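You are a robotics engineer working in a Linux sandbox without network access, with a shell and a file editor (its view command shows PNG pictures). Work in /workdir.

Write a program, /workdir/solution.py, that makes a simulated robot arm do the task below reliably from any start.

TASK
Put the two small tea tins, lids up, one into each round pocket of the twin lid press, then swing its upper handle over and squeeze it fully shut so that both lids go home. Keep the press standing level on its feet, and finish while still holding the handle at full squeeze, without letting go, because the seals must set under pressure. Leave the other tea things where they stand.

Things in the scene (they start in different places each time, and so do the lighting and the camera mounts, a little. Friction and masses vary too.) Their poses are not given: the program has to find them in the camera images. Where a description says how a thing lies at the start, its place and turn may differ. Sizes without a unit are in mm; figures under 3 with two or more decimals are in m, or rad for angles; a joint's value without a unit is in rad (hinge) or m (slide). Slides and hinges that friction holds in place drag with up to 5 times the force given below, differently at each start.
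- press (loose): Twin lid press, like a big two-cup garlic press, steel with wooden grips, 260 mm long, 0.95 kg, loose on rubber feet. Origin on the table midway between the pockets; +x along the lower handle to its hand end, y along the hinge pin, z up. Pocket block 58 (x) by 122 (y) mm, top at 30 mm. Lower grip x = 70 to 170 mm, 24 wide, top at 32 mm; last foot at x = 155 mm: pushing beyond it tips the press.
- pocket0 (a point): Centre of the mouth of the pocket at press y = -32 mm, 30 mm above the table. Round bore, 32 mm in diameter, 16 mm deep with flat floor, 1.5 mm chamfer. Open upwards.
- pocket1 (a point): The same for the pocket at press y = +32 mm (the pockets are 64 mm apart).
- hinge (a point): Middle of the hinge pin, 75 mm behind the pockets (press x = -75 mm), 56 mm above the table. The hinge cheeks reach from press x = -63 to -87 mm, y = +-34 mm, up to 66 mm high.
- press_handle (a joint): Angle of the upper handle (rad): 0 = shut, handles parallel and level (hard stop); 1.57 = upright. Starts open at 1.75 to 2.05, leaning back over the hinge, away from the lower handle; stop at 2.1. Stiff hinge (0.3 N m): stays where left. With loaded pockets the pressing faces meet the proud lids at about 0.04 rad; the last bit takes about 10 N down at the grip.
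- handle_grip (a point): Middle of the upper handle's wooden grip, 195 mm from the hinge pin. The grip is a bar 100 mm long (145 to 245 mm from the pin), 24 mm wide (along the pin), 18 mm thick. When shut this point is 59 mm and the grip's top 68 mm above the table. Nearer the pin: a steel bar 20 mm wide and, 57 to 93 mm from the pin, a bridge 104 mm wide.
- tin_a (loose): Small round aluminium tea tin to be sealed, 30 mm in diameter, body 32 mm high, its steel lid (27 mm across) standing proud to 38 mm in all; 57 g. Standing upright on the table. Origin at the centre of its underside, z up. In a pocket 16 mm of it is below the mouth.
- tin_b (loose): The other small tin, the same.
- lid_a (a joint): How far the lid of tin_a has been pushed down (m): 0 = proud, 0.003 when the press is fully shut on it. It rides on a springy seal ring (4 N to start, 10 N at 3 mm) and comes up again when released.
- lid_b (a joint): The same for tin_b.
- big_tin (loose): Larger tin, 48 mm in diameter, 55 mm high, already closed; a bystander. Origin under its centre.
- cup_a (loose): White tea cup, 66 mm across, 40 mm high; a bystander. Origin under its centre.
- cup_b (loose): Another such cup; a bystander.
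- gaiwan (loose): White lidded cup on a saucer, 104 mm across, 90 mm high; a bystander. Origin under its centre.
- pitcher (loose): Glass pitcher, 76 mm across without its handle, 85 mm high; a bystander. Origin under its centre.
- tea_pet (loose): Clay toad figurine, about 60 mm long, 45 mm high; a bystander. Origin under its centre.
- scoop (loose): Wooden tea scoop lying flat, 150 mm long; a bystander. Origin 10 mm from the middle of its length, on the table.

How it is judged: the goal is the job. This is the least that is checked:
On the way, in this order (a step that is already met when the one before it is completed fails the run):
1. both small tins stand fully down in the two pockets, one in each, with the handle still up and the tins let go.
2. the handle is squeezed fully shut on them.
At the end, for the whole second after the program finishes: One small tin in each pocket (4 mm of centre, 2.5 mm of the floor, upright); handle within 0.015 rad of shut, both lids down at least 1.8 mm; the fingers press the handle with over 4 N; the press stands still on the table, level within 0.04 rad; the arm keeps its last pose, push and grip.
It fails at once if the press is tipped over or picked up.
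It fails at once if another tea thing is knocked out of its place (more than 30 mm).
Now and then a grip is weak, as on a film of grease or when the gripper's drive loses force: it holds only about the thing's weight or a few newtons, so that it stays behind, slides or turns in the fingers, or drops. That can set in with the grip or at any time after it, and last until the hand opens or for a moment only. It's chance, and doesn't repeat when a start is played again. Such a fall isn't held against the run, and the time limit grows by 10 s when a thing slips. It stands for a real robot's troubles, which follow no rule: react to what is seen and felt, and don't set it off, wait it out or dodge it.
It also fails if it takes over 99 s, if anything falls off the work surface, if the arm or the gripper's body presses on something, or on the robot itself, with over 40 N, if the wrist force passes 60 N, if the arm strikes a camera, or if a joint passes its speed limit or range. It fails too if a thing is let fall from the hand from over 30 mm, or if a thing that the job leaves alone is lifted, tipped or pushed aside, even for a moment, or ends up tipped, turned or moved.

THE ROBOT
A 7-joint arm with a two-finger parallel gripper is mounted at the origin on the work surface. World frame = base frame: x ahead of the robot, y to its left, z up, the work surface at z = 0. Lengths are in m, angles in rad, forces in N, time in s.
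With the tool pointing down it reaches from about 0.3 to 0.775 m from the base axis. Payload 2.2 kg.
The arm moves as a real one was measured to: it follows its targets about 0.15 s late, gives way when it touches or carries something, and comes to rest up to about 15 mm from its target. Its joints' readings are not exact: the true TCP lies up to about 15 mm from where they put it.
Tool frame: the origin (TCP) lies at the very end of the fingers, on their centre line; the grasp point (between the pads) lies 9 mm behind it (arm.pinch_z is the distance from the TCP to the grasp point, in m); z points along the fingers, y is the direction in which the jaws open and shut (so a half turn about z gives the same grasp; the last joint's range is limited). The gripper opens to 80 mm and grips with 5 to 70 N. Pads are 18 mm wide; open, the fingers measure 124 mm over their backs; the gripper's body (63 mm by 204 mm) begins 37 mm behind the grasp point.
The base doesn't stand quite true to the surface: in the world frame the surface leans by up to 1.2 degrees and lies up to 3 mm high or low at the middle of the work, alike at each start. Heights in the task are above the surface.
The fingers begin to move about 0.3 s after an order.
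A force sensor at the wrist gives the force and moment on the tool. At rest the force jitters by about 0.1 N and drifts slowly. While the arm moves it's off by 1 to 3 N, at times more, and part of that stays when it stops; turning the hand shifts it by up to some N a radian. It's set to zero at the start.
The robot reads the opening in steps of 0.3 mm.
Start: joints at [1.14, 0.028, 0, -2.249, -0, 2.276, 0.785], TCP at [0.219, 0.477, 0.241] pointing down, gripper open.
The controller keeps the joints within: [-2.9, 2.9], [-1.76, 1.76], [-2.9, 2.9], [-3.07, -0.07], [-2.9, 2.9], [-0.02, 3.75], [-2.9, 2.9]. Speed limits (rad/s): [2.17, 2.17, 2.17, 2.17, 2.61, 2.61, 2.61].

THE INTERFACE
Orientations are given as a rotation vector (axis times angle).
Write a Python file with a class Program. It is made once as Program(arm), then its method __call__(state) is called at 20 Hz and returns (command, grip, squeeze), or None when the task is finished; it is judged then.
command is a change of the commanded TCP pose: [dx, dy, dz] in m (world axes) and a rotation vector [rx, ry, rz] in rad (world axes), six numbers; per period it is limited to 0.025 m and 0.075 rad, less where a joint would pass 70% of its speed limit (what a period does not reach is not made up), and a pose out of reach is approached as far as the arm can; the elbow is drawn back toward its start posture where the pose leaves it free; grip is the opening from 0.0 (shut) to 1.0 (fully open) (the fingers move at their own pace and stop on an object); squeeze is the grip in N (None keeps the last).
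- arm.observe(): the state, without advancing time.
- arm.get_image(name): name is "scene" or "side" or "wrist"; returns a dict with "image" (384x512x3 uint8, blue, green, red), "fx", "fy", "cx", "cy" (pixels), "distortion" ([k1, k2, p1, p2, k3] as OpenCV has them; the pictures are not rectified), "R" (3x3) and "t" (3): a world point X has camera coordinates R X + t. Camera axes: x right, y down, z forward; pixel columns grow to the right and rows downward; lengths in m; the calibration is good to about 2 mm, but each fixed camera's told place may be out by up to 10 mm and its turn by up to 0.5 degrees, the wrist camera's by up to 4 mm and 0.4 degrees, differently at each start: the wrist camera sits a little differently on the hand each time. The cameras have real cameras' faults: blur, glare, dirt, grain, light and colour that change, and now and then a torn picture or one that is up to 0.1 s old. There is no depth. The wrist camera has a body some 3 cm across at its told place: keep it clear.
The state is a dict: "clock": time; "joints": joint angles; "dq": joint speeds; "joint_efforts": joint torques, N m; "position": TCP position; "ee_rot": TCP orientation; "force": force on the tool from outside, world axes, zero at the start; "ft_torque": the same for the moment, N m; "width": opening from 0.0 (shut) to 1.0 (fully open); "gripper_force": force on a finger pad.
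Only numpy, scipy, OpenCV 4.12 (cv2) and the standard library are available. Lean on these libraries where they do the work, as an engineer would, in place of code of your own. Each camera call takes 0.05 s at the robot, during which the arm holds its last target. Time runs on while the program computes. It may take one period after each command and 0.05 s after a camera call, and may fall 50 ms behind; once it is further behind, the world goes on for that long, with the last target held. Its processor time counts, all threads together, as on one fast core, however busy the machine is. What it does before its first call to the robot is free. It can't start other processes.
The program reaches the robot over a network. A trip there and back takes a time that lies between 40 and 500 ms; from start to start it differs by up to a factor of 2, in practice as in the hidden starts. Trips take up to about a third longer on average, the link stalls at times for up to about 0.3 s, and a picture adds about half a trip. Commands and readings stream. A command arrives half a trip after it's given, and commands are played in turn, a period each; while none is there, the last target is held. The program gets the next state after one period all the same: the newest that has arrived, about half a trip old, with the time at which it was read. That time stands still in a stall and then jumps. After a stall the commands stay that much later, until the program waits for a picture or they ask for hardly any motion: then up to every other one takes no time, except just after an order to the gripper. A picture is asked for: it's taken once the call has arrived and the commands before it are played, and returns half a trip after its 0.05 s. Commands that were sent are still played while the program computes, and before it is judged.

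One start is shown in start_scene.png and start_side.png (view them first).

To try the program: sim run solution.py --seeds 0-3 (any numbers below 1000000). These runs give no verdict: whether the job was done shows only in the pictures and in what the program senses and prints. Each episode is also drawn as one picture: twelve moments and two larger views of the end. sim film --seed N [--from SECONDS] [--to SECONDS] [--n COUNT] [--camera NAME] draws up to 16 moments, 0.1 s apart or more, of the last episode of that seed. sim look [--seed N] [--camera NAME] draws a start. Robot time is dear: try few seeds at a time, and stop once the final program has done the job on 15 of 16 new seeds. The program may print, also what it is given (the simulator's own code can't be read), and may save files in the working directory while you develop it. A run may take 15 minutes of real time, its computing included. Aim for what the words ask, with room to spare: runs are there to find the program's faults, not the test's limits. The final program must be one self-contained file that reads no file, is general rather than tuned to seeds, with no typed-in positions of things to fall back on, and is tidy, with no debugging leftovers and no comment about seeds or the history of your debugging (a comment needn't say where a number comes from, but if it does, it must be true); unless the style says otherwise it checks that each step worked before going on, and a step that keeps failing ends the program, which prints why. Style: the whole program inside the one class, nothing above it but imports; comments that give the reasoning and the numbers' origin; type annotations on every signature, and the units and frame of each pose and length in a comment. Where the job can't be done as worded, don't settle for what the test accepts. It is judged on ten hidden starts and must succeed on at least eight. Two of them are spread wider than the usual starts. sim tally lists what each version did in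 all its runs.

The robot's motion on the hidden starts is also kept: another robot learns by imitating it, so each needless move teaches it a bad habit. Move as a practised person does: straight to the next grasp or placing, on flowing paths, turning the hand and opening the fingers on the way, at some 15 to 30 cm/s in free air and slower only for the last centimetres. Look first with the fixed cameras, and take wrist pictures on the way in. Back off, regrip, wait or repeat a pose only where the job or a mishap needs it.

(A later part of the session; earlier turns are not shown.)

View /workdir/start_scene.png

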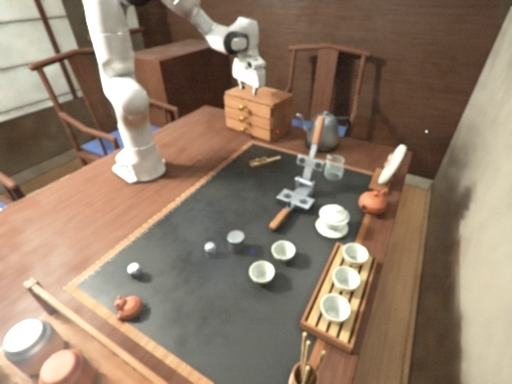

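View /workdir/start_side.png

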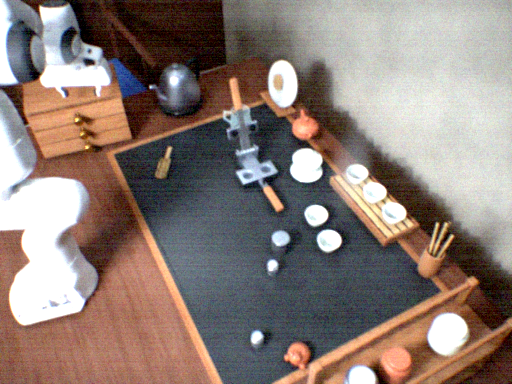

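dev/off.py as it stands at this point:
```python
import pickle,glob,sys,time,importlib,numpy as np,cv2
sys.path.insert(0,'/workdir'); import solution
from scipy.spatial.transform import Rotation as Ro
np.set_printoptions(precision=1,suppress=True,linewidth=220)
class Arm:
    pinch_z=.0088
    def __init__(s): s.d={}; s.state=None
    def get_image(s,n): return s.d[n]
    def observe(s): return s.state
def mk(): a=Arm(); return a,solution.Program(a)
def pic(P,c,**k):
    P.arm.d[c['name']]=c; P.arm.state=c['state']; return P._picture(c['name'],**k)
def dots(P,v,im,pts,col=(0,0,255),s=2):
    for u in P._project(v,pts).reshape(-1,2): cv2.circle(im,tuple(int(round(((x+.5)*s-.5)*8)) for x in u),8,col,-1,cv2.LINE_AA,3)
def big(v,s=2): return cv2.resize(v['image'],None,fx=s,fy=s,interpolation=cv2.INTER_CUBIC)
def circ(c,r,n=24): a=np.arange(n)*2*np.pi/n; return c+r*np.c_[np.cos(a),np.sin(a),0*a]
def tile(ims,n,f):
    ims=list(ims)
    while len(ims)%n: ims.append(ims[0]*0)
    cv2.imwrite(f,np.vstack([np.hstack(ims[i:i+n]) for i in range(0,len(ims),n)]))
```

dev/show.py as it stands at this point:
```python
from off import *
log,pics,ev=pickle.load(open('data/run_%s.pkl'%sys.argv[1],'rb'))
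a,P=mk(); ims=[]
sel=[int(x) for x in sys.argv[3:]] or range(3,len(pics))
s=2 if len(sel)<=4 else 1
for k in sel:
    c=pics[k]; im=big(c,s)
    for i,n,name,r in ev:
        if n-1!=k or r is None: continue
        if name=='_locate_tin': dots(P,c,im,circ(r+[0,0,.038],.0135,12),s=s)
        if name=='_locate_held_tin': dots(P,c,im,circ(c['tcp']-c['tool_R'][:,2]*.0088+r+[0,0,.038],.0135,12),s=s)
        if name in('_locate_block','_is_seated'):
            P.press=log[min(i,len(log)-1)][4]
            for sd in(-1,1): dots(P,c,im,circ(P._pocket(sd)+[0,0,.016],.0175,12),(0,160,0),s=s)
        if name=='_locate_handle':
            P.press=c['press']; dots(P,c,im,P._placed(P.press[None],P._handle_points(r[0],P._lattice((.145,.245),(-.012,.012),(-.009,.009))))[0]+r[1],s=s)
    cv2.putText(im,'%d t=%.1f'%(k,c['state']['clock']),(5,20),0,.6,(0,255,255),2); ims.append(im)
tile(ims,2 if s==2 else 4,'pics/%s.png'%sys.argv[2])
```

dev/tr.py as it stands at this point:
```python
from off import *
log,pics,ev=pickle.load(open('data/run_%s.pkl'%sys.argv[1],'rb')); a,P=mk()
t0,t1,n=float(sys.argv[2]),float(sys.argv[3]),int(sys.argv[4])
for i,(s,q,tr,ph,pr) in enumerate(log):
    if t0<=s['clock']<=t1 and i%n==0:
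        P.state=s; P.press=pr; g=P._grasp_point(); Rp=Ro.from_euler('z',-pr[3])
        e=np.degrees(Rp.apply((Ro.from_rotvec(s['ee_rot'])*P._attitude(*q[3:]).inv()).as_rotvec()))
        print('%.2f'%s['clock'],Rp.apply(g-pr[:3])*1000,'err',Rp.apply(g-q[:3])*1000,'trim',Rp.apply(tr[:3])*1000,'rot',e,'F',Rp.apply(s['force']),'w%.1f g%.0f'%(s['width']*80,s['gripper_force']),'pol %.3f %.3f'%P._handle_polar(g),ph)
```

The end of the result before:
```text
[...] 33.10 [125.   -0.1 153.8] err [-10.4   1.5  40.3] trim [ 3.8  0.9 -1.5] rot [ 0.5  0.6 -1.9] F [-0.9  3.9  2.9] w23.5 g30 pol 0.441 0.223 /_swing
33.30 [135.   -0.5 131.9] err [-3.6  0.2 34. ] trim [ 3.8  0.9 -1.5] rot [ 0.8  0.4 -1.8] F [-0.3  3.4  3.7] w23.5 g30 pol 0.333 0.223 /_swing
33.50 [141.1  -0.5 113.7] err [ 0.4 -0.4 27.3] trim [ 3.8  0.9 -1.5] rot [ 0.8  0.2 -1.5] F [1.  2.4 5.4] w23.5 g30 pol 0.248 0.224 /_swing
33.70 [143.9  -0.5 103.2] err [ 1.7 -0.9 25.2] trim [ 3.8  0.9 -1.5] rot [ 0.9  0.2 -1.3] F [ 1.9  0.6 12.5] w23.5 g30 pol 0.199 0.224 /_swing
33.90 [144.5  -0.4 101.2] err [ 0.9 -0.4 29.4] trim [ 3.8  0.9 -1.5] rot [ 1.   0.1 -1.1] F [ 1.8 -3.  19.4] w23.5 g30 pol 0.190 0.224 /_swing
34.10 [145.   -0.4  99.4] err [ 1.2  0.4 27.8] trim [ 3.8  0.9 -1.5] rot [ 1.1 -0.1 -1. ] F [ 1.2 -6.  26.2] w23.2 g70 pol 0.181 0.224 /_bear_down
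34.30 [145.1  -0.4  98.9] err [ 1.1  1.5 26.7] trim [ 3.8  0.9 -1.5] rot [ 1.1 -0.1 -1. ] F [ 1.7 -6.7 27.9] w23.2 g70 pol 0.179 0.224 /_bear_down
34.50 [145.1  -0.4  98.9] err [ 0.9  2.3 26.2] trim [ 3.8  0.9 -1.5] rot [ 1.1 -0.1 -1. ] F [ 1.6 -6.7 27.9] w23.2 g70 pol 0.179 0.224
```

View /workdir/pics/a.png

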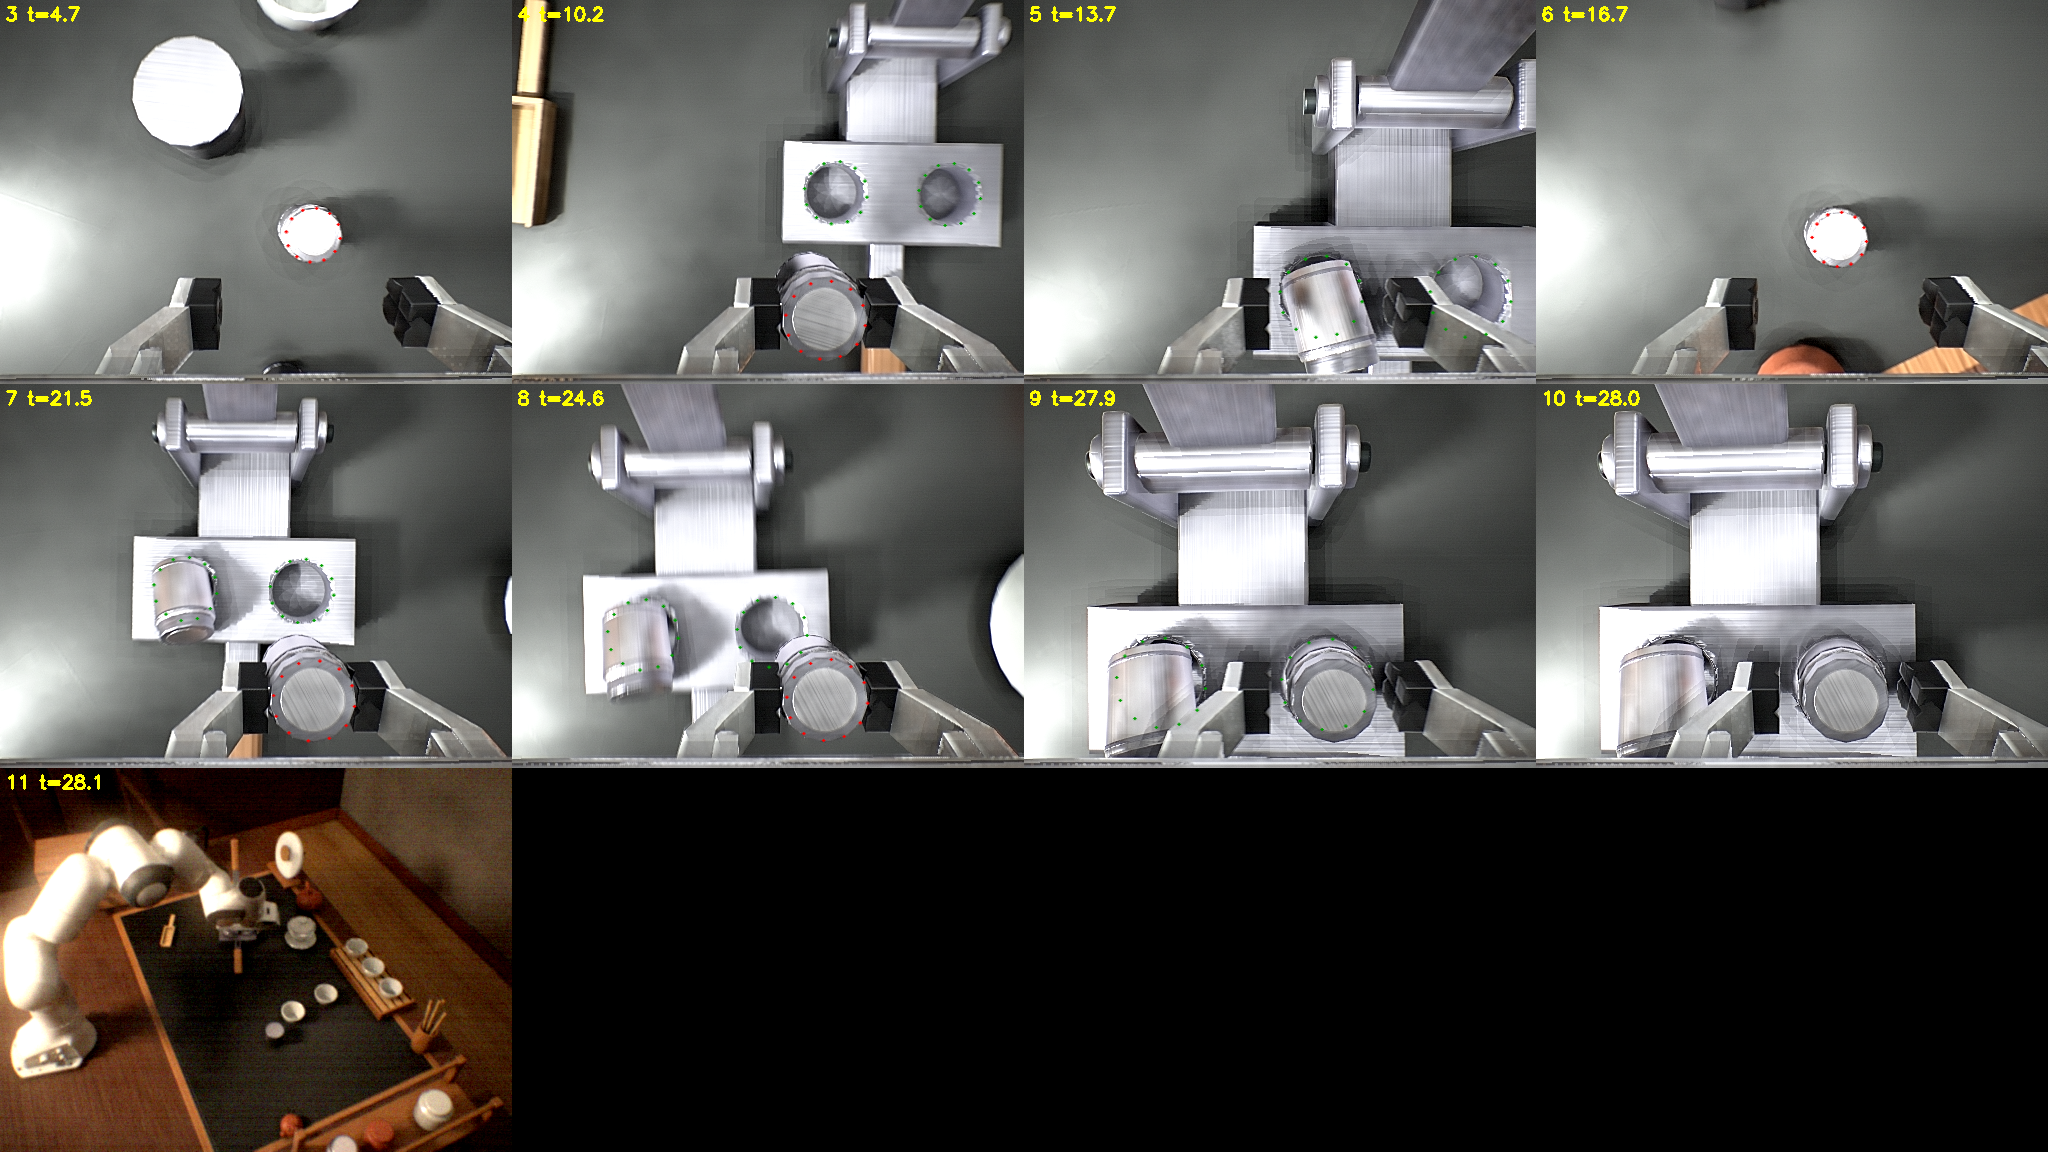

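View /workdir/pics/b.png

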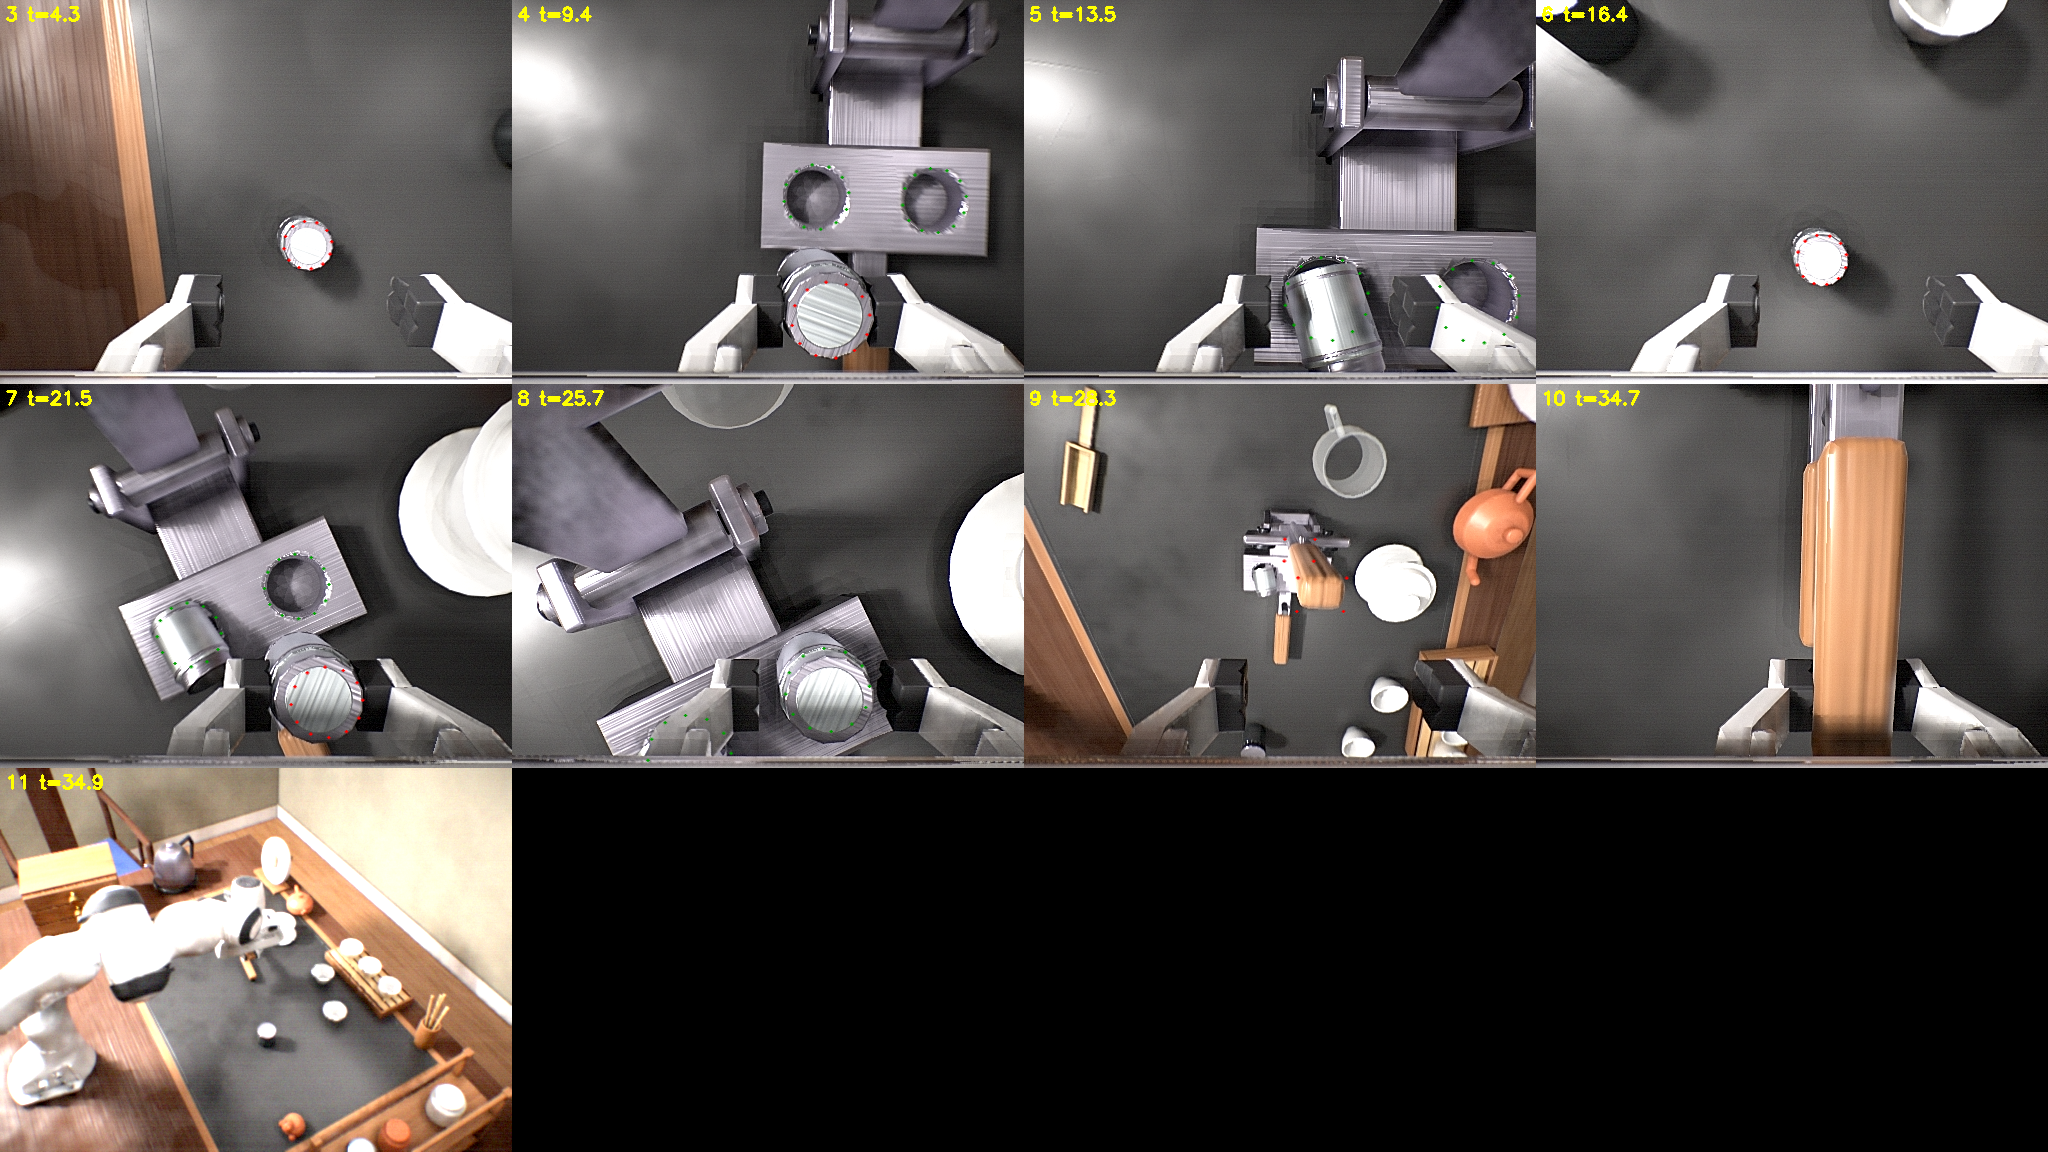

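```bash
cd /workdir; cat > dev/z.py <<'E'
from off import *
ims=[]; a,P=mk()
for r in sys.argv[1:]:
    log,pics,ev=pickle.load(open('data/run_%s.pkl'%r,'rb'))
    for i,n,name,x in ev:
        if name=='_locate_held_tin':
            c=pics[n-1]; im=big(c,4); g=c['tcp']-c['tool_R'][:,2]*.0088-[0,0,.031]
            if len(ims)%2==0:
              for z,rr in((0,.015),(.032,.015),(.038,.0135)): dots(P,c,im,circ(g+[0,0,z],rr,16),s=4)
            ims.append(im[230*4:,235*4:395*4])
tile(ims[:6],3,'pics/a.png')
E
python3 dev/z.py 8191 8189 8190;python3 dev/show.py 8191 b
```

View /workdir/pics/a.png

View /workdir/pics/b.png

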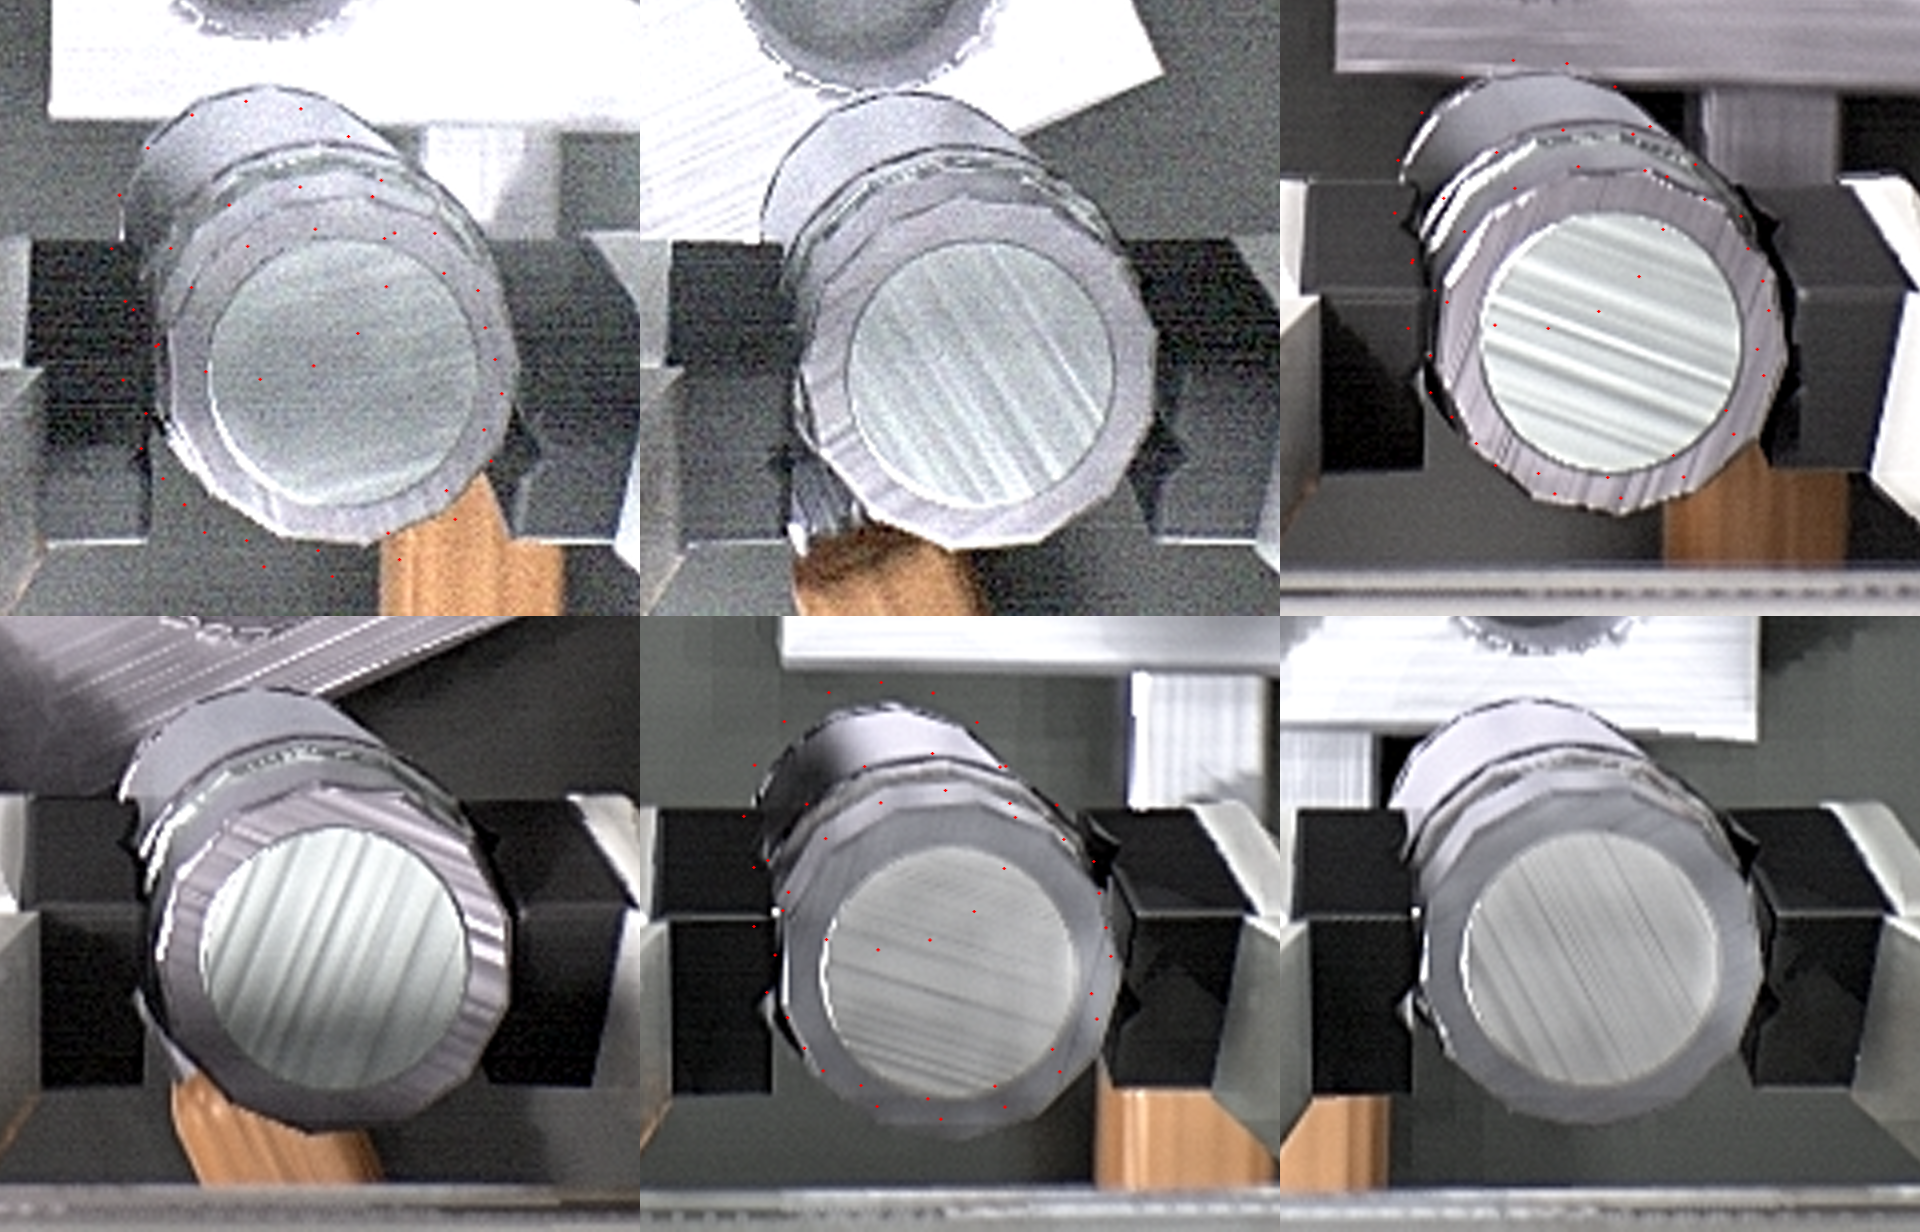

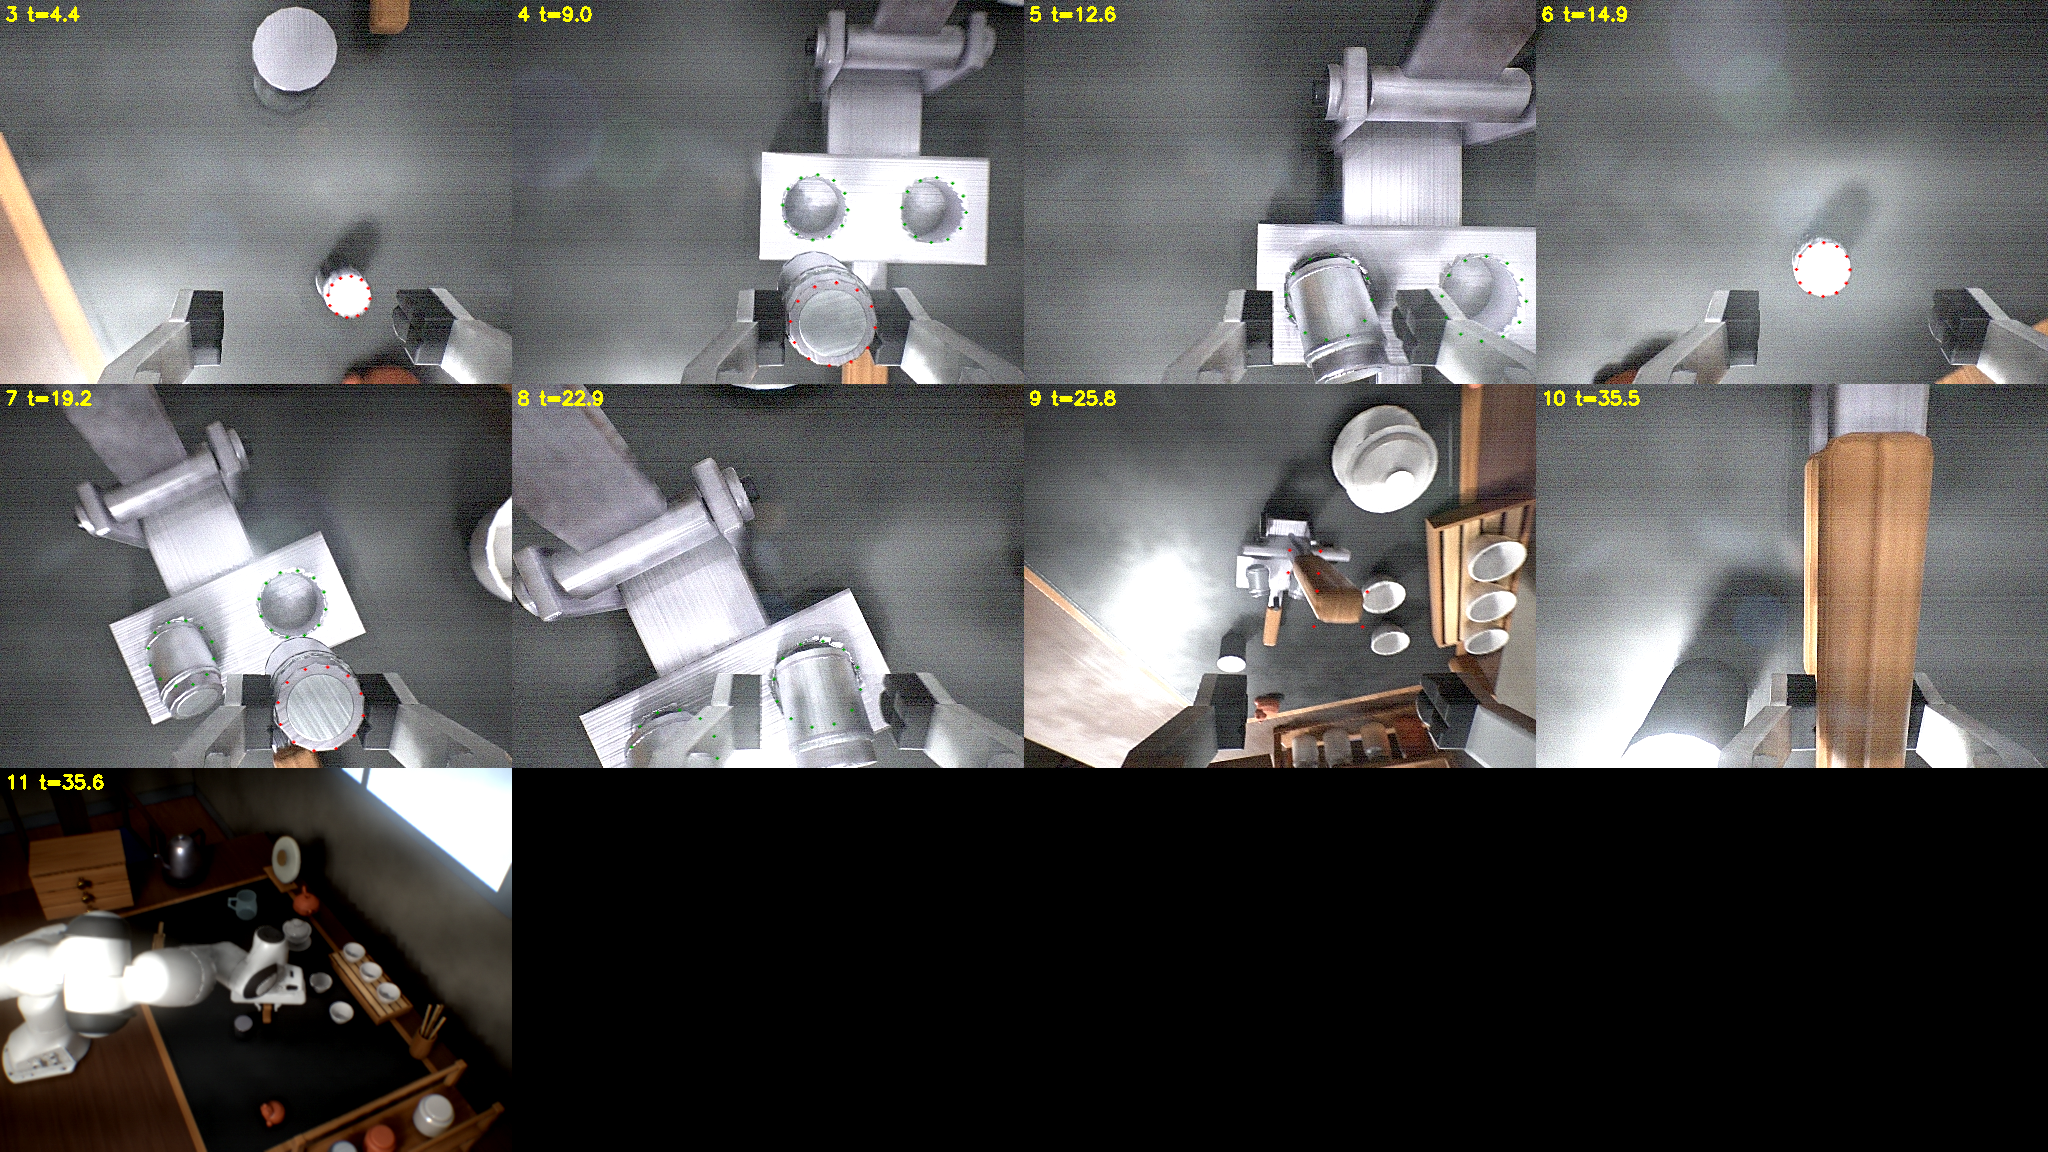

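```bash
cd /workdir; python3 dev/tr.py 8191 9 12.2 2 | cut -c1-150; python3 dev/tr.py 8191 25.8 35.5 5 | cut -c1-170; cat > dev/prof.py <<'E'
from off import *
from scipy.optimize import minimize
a,P=mk(); ims=[]
def energy(c):
    g=cv2.GaussianBlur(c['image'].astype('f').mean(2),(0,0),.8); gx=cv2.Sobel(g,-1,1,0)/8; gy=cv2.Sobel(g,-1,0,1)/8
    m=np.hypot(gx,gy); k=1/(m+6)**2
    return cv2.GaussianBlur(np.dstack([gx*gx*k,gx*gy*k,gy*gy*k]),(0,0),.8)
def sc(c,E,pts,out):
    p=P._project(c,pts); n=P._project(c,pts+.001*out)-p; n/=np.linalg.norm(n,axis=-1,keepdims=True)
    J=P._read(E,p); return (J[...,0]*(n[...,0]**2-.5)+2*J[...,1]*n[...,0]*n[...,1]+J[...,2]*(n[...,1]**2-.5)).mean(-1)
out=circ(np.zeros(3),1,60)
for r in '8191 8189 8190'.split():
    log,pics,ev=pickle.load(open('data/run_%s.pkl'%r,'rb'))
    for i,n,name,x in ev:
        if name=='_locate_held_tin' or (name=='_is_seated' and i>400 and r!='8191'):
            c=pics[n-1]; E=energy(c); g=c['tcp']-c['tool_R'][:,2]*.0088+[0,0,.007]
            G=g+P._lattice(*[np.arange(-.005,.0051,.0004)]*2,np.arange(-.006,.0061,.001))
            s=sc(c,E,G[:,None]+.0102*out,out); l=G[s.argmax()]
            l,v=P._climb(lambda G:sc(c,E,G[:,None]+.0102*out,out),l,np.eye(3),(.0002,.0001))
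            to=c['eye']-l; to[2]=0; to/=np.linalg.norm(to); near=out[out@to>.45]; far=out[out@to<0]
            zs=np.arange(-.05,0,.0005); pz=sc(c,E,l+zs[:,None,None]*[0,0,1]+.015*near,near)
            rs=np.arange(.011,.016,.0001); pr=sc(c,E,l+rs[:,None,None]*far,far)
            pk=[k for k in range(1,len(zs)-1) if pz[k]>max(pz[k-1],pz[k+1]) and pz[k]>.06]
            h=-c['tool_R'][:,0]*[1,1,0]; h/=np.linalg.norm(h)
            print(r,name,'back %.1f y %.1f z %.1f'%((l-g)@h*1e3,(l-g)@c['tool_R'][:,1]*1e3,(l-g)[2]*1e3),'%.2f'%v,'rim %.1f'%(rs[pr.argmax()]*1e3),[(round(zs[k]*1e3+38,1).item(),round(float(pz[k]),2)) for k in pk],'over pocket',(l-P._pocket(1,c['press']))*1000 if name=='_is_seated' else '')
E
python3 dev/prof.py
```

```text
9.01 [ 33.9 -36.9  86.2] err [ 9.9 -3.9  1.4] trim [ 37.2  37.9 -33.9] rot [-0.7 -1.   0.2] F [-0.3  0.  -0.6] w28.0 g35 pol 0.244 0.113 _place//_inse
9.11 [ 33.7 -35.3  83.9] err [19.4 -1.7  1.1] trim [ 36.9  38.5 -33.5] rot [-0.7 -0.7  0.1] F [ 0.1 -0.2 -0.8] w28.0 g35 pol 0.224 0.112 _place//_inse
9.21 [ 32.3 -34.   84. ] err [27.1  0.1  5.1] trim [ 36.8  38.8 -33.2] rot [-0.6 -0.5  0.1] F [ 1.3  0.5 -0.4] w28.0 g35 pol 0.228 0.111 _place//_inse
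9.31 [ 26.  -34.1  84.9] err [25.7  0.3 12.2] trim [ 36.8  38.9 -33.1] rot [-0.5 -0.5  0.1] F [0.6 0.8 0.1] w28.0 g35 pol 0.250 0.105 _place//_insert/
9.41 [ 15.  -35.5  84.8] err [15.  -1.1 14.3] trim [ 36.8  39.  -33.1] rot [-0.4 -0.4  0.2] F [-0.5  0.4  0. ] w28.0 g35 pol 0.278 0.095 _place//_inse
9.51 [  5.2 -36.9  81.4] err [ 5.2 -2.4 10.9] trim [ 36.8  39.3 -33.1] rot [-0.4 -0.6  0.2] F [-0.7 -0.5 -0.2] w28.0 g35 pol 0.271 0.084 _place//_inse
9.61 [  0.9 -37.2  75.4] err [ 0.8 -2.7  4.9] trim [ 37.   39.8 -33.2] rot [-0.4 -0.8  0.3] F [-0.7 -0.2 -0.4] w28.0 g35 pol 0.212 0.078 _place//_inse
9.71 [  1.  -36.   71.6] err [ 0.9 -1.6  1.1] trim [ 36.8  40.2 -33.5] rot [-0.5 -0.7  0.2] F [-0.2 -0.7 -0.6] w28.0 g35 pol 0.164 0.078 _place//_inse
9.81 [  2.  -33.9  70.4] err [ 2.   0.5 -0.1] trim [ 36.5  40.2 -33.5] rot [-0.4 -0.7  0.1] F [ 0.2  0.2 -0.3] w28.0 g35 pol 0.147 0.078 _place//_inse
9.91 [  2.1 -32.7  70.5] err [ 2.   1.8 -0. ] trim [ 36.1  39.9 -33.5] rot [-0.2 -0.7  0.1] F [ 0.  -0.1 -0.2] w28.0 g35 pol 0.147 0.078 _place//_inse
10.01 [  2.1 -32.4  70.5] err [2.  2.1 0. ] trim [ 35.7  39.5 -33.5] rot [-0.2 -0.7  0.1] F [-0.  -0.2 -0.4] w28.0 g35 pol 0.148 0.078 _place//_insert
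10.11 [  2.  -32.4  70.5] err [ 2.   2.1 -0. ] trim [ 35.3  39.  -33.5] rot [-0.1 -0.8  0.1] F [-0.2 -0.2 -0.2] w28.0 g35 pol 0.148 0.078 _place//_ins
10.21 [  1.8 -32.4  70.3] err [ 1.8  2.1 -0.2] trim [ 34.9  38.6 -33.4] rot [-0.  -0.8  0. ] F [ 0.  -0.1 -0.2] w28.0 g35 pol 0.146 0.078 _place//_ins
10.31 [  1.6 -32.5  70. ] err [ 1.5  2.  -0.5] trim [ 34.6  38.2 -33.4] rot [-0.  -0.7  0. ] F [ 0.2 -0.  -0.2] w28.0 g35 pol 0.143 0.078 _place//_ins
10.41 [  1.3 -32.6  69.7] err [ 1.2  1.9 -0.8] trim [ 34.3  37.8 -33.2] rot [ 0.  -0.7  0. ] F [ 0.1 -0.3 -0.3] w28.0 g35 pol 0.140 0.078 _place//_ins
10.51 [  1.  -32.7  69.5] err [ 1.   1.8 -1. ] trim [ 34.1  37.5 -33. ] rot [ 0.  -0.7  0. ] F [-0.1 -0.3 -0.2] w28.0 g35 pol 0.137 0.077 _place//_ins
10.61 [  0.8 -32.8  69.3] err [ 0.7  1.7 -1.2] trim [ 34.   37.1 -32.8] rot [ 0.1 -0.7 -0. ] F [ 0.1 -0.1 -0.3] w28.0 g35 pol 0.134 0.077 _place//_ins
10.71 [  0.6 -32.8  69.1] err [ 0.6  1.7 -1.4] trim [ 33.8  36.8 -32.5] rot [ 0.1 -0.6 -0. ] F [ 0.2 -0.1 -0.2] w28.0 g35 pol 0.133 0.077 _place//_ins
10.81 [  0.5 -32.8  69.1] err [ 0.5  1.6 -1.4] trim [ 33.7  36.5 -32.3] rot [ 0.1 -0.6 -0. ] F [ 0.2 -0.2 -0.3] w28.0 g35 pol 0.132 0.077 _place//_ins
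10.91 [  0.3 -32.9  69.1] err [ 0.3  1.6 -0.2] trim [ 33.7  36.2 -32. ] rot [ 0.1 -0.6 -0. ] F [ 0.2 -0.2 -0.1] w28.0 g35 pol 0.133 0.076 _place//_ins
11.01 [ -0.1 -33.   69.2] err [-0.1  1.5  2.5] trim [ 33.7  35.9 -31.7] rot [ 0.2 -0.6 -0. ] F [ 0.  -0.3 -0.1] w28.0 g35 pol 0.135 0.076 _place//_ins
11.11 [ -0.4 -33.1  69.3] err [-0.4  1.4  5.1] trim [ 33.7  35.6 -31.7] rot [ 0.2 -0.6 -0. ] F [-0.  -0.1  0.1] w28.0 g35 pol 0.137 0.076 _place//_ins
11.21 [ -0.6 -33.5  68.7] err [-0.6  0.9  7. ] trim [ 33.9  35.4 -31.7] rot [ 0.1 -0.6  0. ] F [ 0.1  0.2 -0. ] w28.0 g35 pol 0.130 0.075 _place//_ins
11.31 [ -1.2 -34.3  67.4] err [-1.2  0.   8.1] trim [ 34.1  35.3 -31.7] rot [ 0.  -0.5  0.1] F [-0.   0.2 -0.2] w28.0 g35 pol 0.113 0.075 _place//_ins
11.41 [ -1.7 -35.2  65.5] err [-1.6 -0.9  8.7] trim [ 34.3  35.4 -31.7] rot [-0.1 -0.3  0.1] F [-0.1 -0.2 -0.1] w28.0 g35 pol 0.088 0.074 _place//_ins
11.51 [ -1.6 -35.9  63. ] err [-1.5 -1.5  8.8] trim [ 34.7  35.7 -31.8] rot [-0.2 -0.1  0.1] F [-0.   0.   0.2] w28.0 g35 pol 0.055 0.074 _place//_ins
11.61 [ -1.1 -36.3  60.4] err [-0.9 -2.   8.7] trim [ 34.9  36.  -31.8] rot [-0.2  0.1  0.1] F [-0.2 -0.   0. ] w28.0 g35 pol 0.019 0.074 _place//_ins
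11.71 [ -0.4 -36.6  58. ] err [-0.2 -2.3  8.7] trim [ 35.   36.4 -31.8] rot [-0.2  0.2  0.1] F [-0.2  0.4  0. ] w28.0 g35 pol -0.014 0.075 _place//_in
11.81 [  0.2 -36.8  55.7] err [ 0.4 -2.6  9. ] trim [ 35.   36.6 -31.8] rot [-0.2  0.3  0. ] F [ 0.3 -0.5  2.7] w28.0 g35 pol -0.044 0.075 _place//_in
11.91 [ -0.3 -36.2  55.6] err [-0.1 -2.   0. ] trim [ 35.   36.6 -31.8] rot [-0.1  0.5 -0. ] F [ 0.6 -1.   4.6] w28.0 g35 pol -0.046 0.075 _place//_in
12.01 [ -0.4 -35.9  55.5] err [-0.1 -1.7 -0.1] trim [ 35.   36.6 -31.8] rot [ 0.   0.6 -0.1] F [ 0.8 -1.6  6.7] w28.0 g35 pol -0.047 0.075 _place/_ope
12.11 [ -0.6 -35.4  55.6] err [-0.3 -1.3  0. ] trim [ 35.   36.6 -31.8] rot [ 0.1  0.6 -0.1] F [ 0.2 -1.   2.8] w28.0 g35 pol -0.045 0.074 _place/_ope
25.85 [-197.5  -10.2  306.9] err [ 20.6 -10.6   6.2] trim [ 32.1  38.1 -31.5] rot [1.2 7.7 3.5] F [ 0.2  1.3 -1.6] w60.1 g0 pol 2.014 0.279 _take_handle/_glide
26.10 [-196.4  -11.1  306. ] err [  0.1 -11.2  25.9] trim [ 28.1  42.  -35.9] rot [0.8 7.7 3. ] F [ 0.  -0.3  0.4] w60.1 g0 pol 2.012 0.278 _take_handle/_glide
26.35 [-182.1   -7.2  284.9] err [-1.9 -7.2 28.1] trim [ 26.3  43.5 -37.7] rot [-0.4  6.2  1.5] F [-0.3 -0.  -1.7] w60.1 g0 pol 1.996 0.253 _take_handle/_glide
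26.60 [-161.7   -6.1  257.2] err [15.5 -6.1  5.3] trim [ 23.8  44.6 -39.3] rot [-1.3  4.3  0.7] F [ 0.6  0.3 -0.5] w60.1 g0 pol 1.964 0.219 _take_handle/_settle
26.85 [-158.8   -8.3  250.4] err [18.4 -8.3 -1.6] trim [ 16.   48.2 -40.9] rot [-1.   4.   0.9] F [ 0.2 -0.3  0.1] w60.1 g0 pol 1.964 0.212 _take_handle/_settle
27.10 [-164.    -7.8  249.9] err [13.2 -7.8 -2. ] trim [  8.2  52.3 -40. ] rot [-0.1  3.7  1.2] F [-0.1 -0.5 -0.1] w60.1 g0 pol 1.987 0.213 _take_handle/_settle
27.35 [-174.8   -3.7  249.8] err [ 2.4 -3.7 -2.1] trim [  4.7  55.1 -38.9] rot [1.4 3.1 0.2] F [ 0.9 -0.  -0.1] w60.1 g0 pol 2.033 0.218 _take_handle/_settle
27.60 [-179.8    2.3  251.4] err [-2.6  2.3 -0.6] trim [  5.6  54.6 -38.5] rot [2.6 2.4 0.1] F [-0.5 -0.1  0. ] w60.1 g0 pol 2.050 0.222 _take_handle/_settle
27.85 [-176.3    2.1  248.9] err [ 1.   2.1 -3.1] trim [  5.8  53.5 -37.3] rot [ 1.7  1.9 -0.3] F [ 0.2 -0.1 -0.3] w60.1 g0 pol 2.040 0.218 _take_handle/_settle
28.10 [-174.4    0.3  250.2] err [ 2.8  0.3 -1.8] trim [  4.7  53.  -36.1] rot [ 1.3  1.5 -0.3] F [-0.3 -0.1  0.1] w60.1 g0 pol 2.030 0.218 _take_handle/_close
28.35 [-173.5   -1.3  250.7] err [ 3.7 -1.3 -1.3] trim [  3.   53.3 -35.4] rot [ 1.   1.1 -0.2] F [-0.2  0.2 -0.1] w60.1 g0 pol 2.026 0.218 _take_handle/_close
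28.60 [-172.9   -2.3  250.9] err [ 4.3 -2.3 -1.1] trim [  1.   54.3 -34.8] rot [ 0.8  0.8 -0.1] F [-0.   0.1 -0.2] w46.7 g0 pol 2.023 0.218 _take_handle/_close
28.85 [-172.5   -2.7  251. ] err [ 4.7 -2.7 -1. ] trim [  0.6  54.6 -34.7] rot [ 0.6  0.7 -0. ] F [-1.2 -0.8 -0.4] w23.5 g30 pol 2.021 0.218 _take_handle/_close
29.10 [-172.6   -2.9  250.9] err [ 0.1 -3.  -1.8] trim [  0.6  54.6 -34.7] rot [ 0.5 -4.   0.1] F [ 0.2  0.8 -0.3] w23.5 g30 pol 2.021 0.218 /_swing
29.35 [-171.1   -2.6  251.4] err [-13.   -2.9  -6.2] trim [  0.6  54.6 -34.7] rot [-0.2 -6.1  0.4] F [-5.4  0.   0.4] w23.5 g30 pol 2.014 0.218 /_swing
29.60 [-160.5   -0.1  256.7] err [-27.3  -0.5  -8.7] trim [  0.6  54.6 -34.7] rot [-0.7 -8.1  0.4] F [-5.1  0.5  0.3] w23.5 g30 pol 1.960 0.218 /_swing
29.85 [-136.6    2.9  265.7] err [-35.5   2.7  -4.7] trim [  0.6  54.6 -34.7] rot [-1.1 -8.4  0.6] F [-5.2 -0.8  0.2] w23.5 g30 pol 1.843 0.219 /_swing
30.10 [-105.2    3.5  272.3] err [-36.4   3.6   1.5] trim [  0.6  54.6 -34.7] rot [-1.  -6.1  1. ] F [-6.  -1.   0.6] w23.5 g30 pol 1.696 0.218 /_swing
30.35 [-74.7   1.7 273.6] err [-37.8   2.2   7. ] trim [  0.6  54.6 -34.7] rot [-0.4 -3.5  0.8] F [-5.9 -1.2  3.9] w23.5 g30 pol 1.556 0.218 /_swing
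30.60 [-42.8  -0.8 270.7] err [-36.6   0.   13.1] trim [  0.6  54.6 -34.7] rot [-0.  -1.5 -0.4] F [-5.4 -0.6  1.8] w23.5 g30 pol 1.408 0.217 /_swing
30.85 [-11.6  -0.7 263.9] err [-34.2  -0.2  19.8] trim [  0.6  54.6 -34.7] rot [ 0.3  0.7 -1. ] F [-4.7  1.7  5.1] w23.5 g30 pol 1.261 0.217 /_swing
31.10 [ 18.3  -0.1 253. ] err [-31.3  -0.2  25.6] trim [  0.6  54.6 -34.7] rot [ 0.5  1.3 -1. ] F [-2.3  1.8  8.3] w23.5 g30 pol 1.115 0.218 /_swing
31.35 [ 47.8   0.5 237.1] err [-26.3   0.1  30. ] trim [  0.6  54.6 -34.7] rot [ 0.7  0.8 -1.1] F [-0.8  0.4  8.8] w23.5 g30 pol 0.961 0.219 /_swing
31.60 [ 75.7   1.1 215.9] err [-19.8   0.4  32.3] trim [  0.6  54.6 -34.7] rot [ 0.7  0.3 -1.1] F [1.4 1.  7.9] w23.5 g30 pol 0.801 0.220 /_swing
31.85 [ 99.5   1.6 190.9] err [-13.8   0.4  34. ] trim [  0.6  54.6 -34.7] rot [ 0.8 -0.1 -1.1] F [1.4 2.5 7.5] w23.2 g30 pol 0.645 0.221 /_swing
32.10 [118.4   2.  163.5] err [-8.2 -0.1 35.4] trim [  0.6  54.6 -34.7] rot [ 0.6 -0.1 -1.2] F [0.8 3.6 7.1] w23.2 g30 pol 0.494 0.221 /_swing
32.35 [132.4   0.8 135.3] err [-1.1 -2.5 30.3] trim [  0.6  54.6 -34.7] rot [ 0.3  0.6 -1.4] F [1.  4.9 6.6] w23.2 g30 pol 0.352 0.222 /_swing
32.60 [140.8   1.  110.5] err [ 3.7 -3.7 21.5] trim [  0.6  54.6 -34.7] rot [ 0.2  0.7 -1.4] F [2.  4.3 5.5] w23.2 g30 pol 0.234 0.223 /_swing
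32.85 [144.7   1.2  94.4] err [ 5.8 -5.1 16.4] trim [  0.6  54.6 -34.7] rot [ 0.3  0.6 -1.4] F [1.4 4.5 5.4] w23.2 g30 pol 0.160 0.223 /_swing
33.10 [146.7   1.3  83. ] err [ 6.8 -6.  12.4] trim [  0.6  54.6 -34.7] rot [ 0.2  0.4 -1.3] F [2.1 3.6 5.2] w23.2 g30 pol 0.108 0.223 /_bear_down
33.35 [147.7   1.5  75.3] err [ 7.3 -6.3 10.8] trim [  0.6  54.6 -34.7] rot [ 0.2  0.3 -1.2] F [2.9 1.6 7.1] w22.6 g70 pol 0.073 0.224 /_bear_down
33.60 [148.1   1.5  72.5] err [ 7.1 -6.2 12.6] trim [  0.6  54.6 -34.7] rot [ 0.3  0.2 -1.1] F [ 3.2 -1.5 12.3] w22.6 g70 pol 0.060 0.224 /_bear_down
33.85 [148.3   1.6  70.8] err [ 6.8 -5.4 14.3] trim [  0.6  54.6 -34.7] rot [ 0.5 -0.2 -1. ] F [ 3.1 -4.5 16.9] w22.6 g70 pol 0.053 0.224 /_bear_down
34.10 [148.5   1.7  69.9] err [ 6.4 -4.3 15.4] trim [  0.6  54.6 -34.7] rot [ 0.7 -0.4 -0.8] F [ 2.9 -5.4 20. ] w22.6 g70 pol 0.049 0.224 /_bear_down
34.35 [148.6   1.6  69.4] err [ 6.  -3.3 16.5] trim [  0.6  54.6 -34.7] rot [ 0.9 -0.4 -0.8] F [ 2.3 -4.8 21.5] w22.6 g70 pol 0.046 0.224 /_bear_down
34.60 [148.6   1.6  69. ] err [ 5.6 -2.5 17.3] trim [  0.6  54.6 -34.7] rot [ 1.  -0.3 -0.8] F [ 2.1 -4.2 22.6] w22.6 g70 pol 0.045 0.224 /_bear_down
34.85 [148.7   1.6  68.8] err [ 5.3 -1.7 18. ] trim [  0.6  54.6 -34.7] rot [ 1.1 -0.3 -0.8] F [ 1.9 -3.9 23.4] w22.6 g70 pol 0.044 0.224 /_bear_down
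35.10 [148.7   1.5  68.7] err [ 5.  -1.  18.5] trim [  0.6  54.6 -34.7] rot [ 1.3 -0.3 -0.8] F [ 1.6 -3.4 24.1] w22.6 g70 pol 0.043 0.224 /_bear_down
8191 _locate_held_tin back -2.0 y 1.5 z -0.7 0.16 rim 13.3 [(0.5, 0.18), (26.0, 0.14), (36.0, 0.16)] over pocket 
8191 _locate_held_tin back -1.3 y 1.3 z -1.0 0.16 rim 13.4 [(0.0, 0.2), (25.5, 0.19), (36.0, 0.09)] over pocket 
8189 _locate_held_tin back -0.1 y 0.4 z 1.8 0.25 rim 13.4 [(2.0, 0.15), (8.5, 0.17), (26.5, 0.2), (32.0, 0.12), (36.0, 0.13)] over pocket 
8189 _locate_held_tin back -0.2 y 0.2 z 2.8 0.19 rim 13.6 [(-2.0, 0.13), (5.5, 0.14), (26.0, 0.18), (30.0, 0.13), (35.5, 0.13)] over pocket 
8189 _is_seated back 0.2 y 0.0 z 2.2 0.20 rim 13.6 [(4.0, 0.21), (25.0, 0.17), (28.0, 0.16), (31.5, 0.16), (36.0, 0.18)] over pocket [-0.3 10.6 48.7]
8190 _locate_held_tin back 1.0 y 0.2 z 1.0 0.23 rim 13.4 [(8.5, 0.16), (30.0, 0.17), (36.5, 0.19)] over pocket 
8190 _locate_held_tin back -0.1 y 0.3 z 1.5 0.24 rim 13.4 [(4.0, 0.21), (26.5, 0.2), (37.0, 0.16)] over pocket 
8190 _locate_held_tin back -0.2 y -0.0 z 1.9 0.23 rim 13.4 [(9.5, 0.16), (27.0, 0.17), (31.5, 0.14), (37.0, 0.16)] over pocket 
8190 _is_seated back 0.4 y -0.4 z 1.0 0.23 rim 13.4 [(12.0, 0.24), (20.0, 0.19), (29.5, 0.22), (32.5, 0.23), (36.0, 0.19)] over pocket [-0.2  1.6 35.6]
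```

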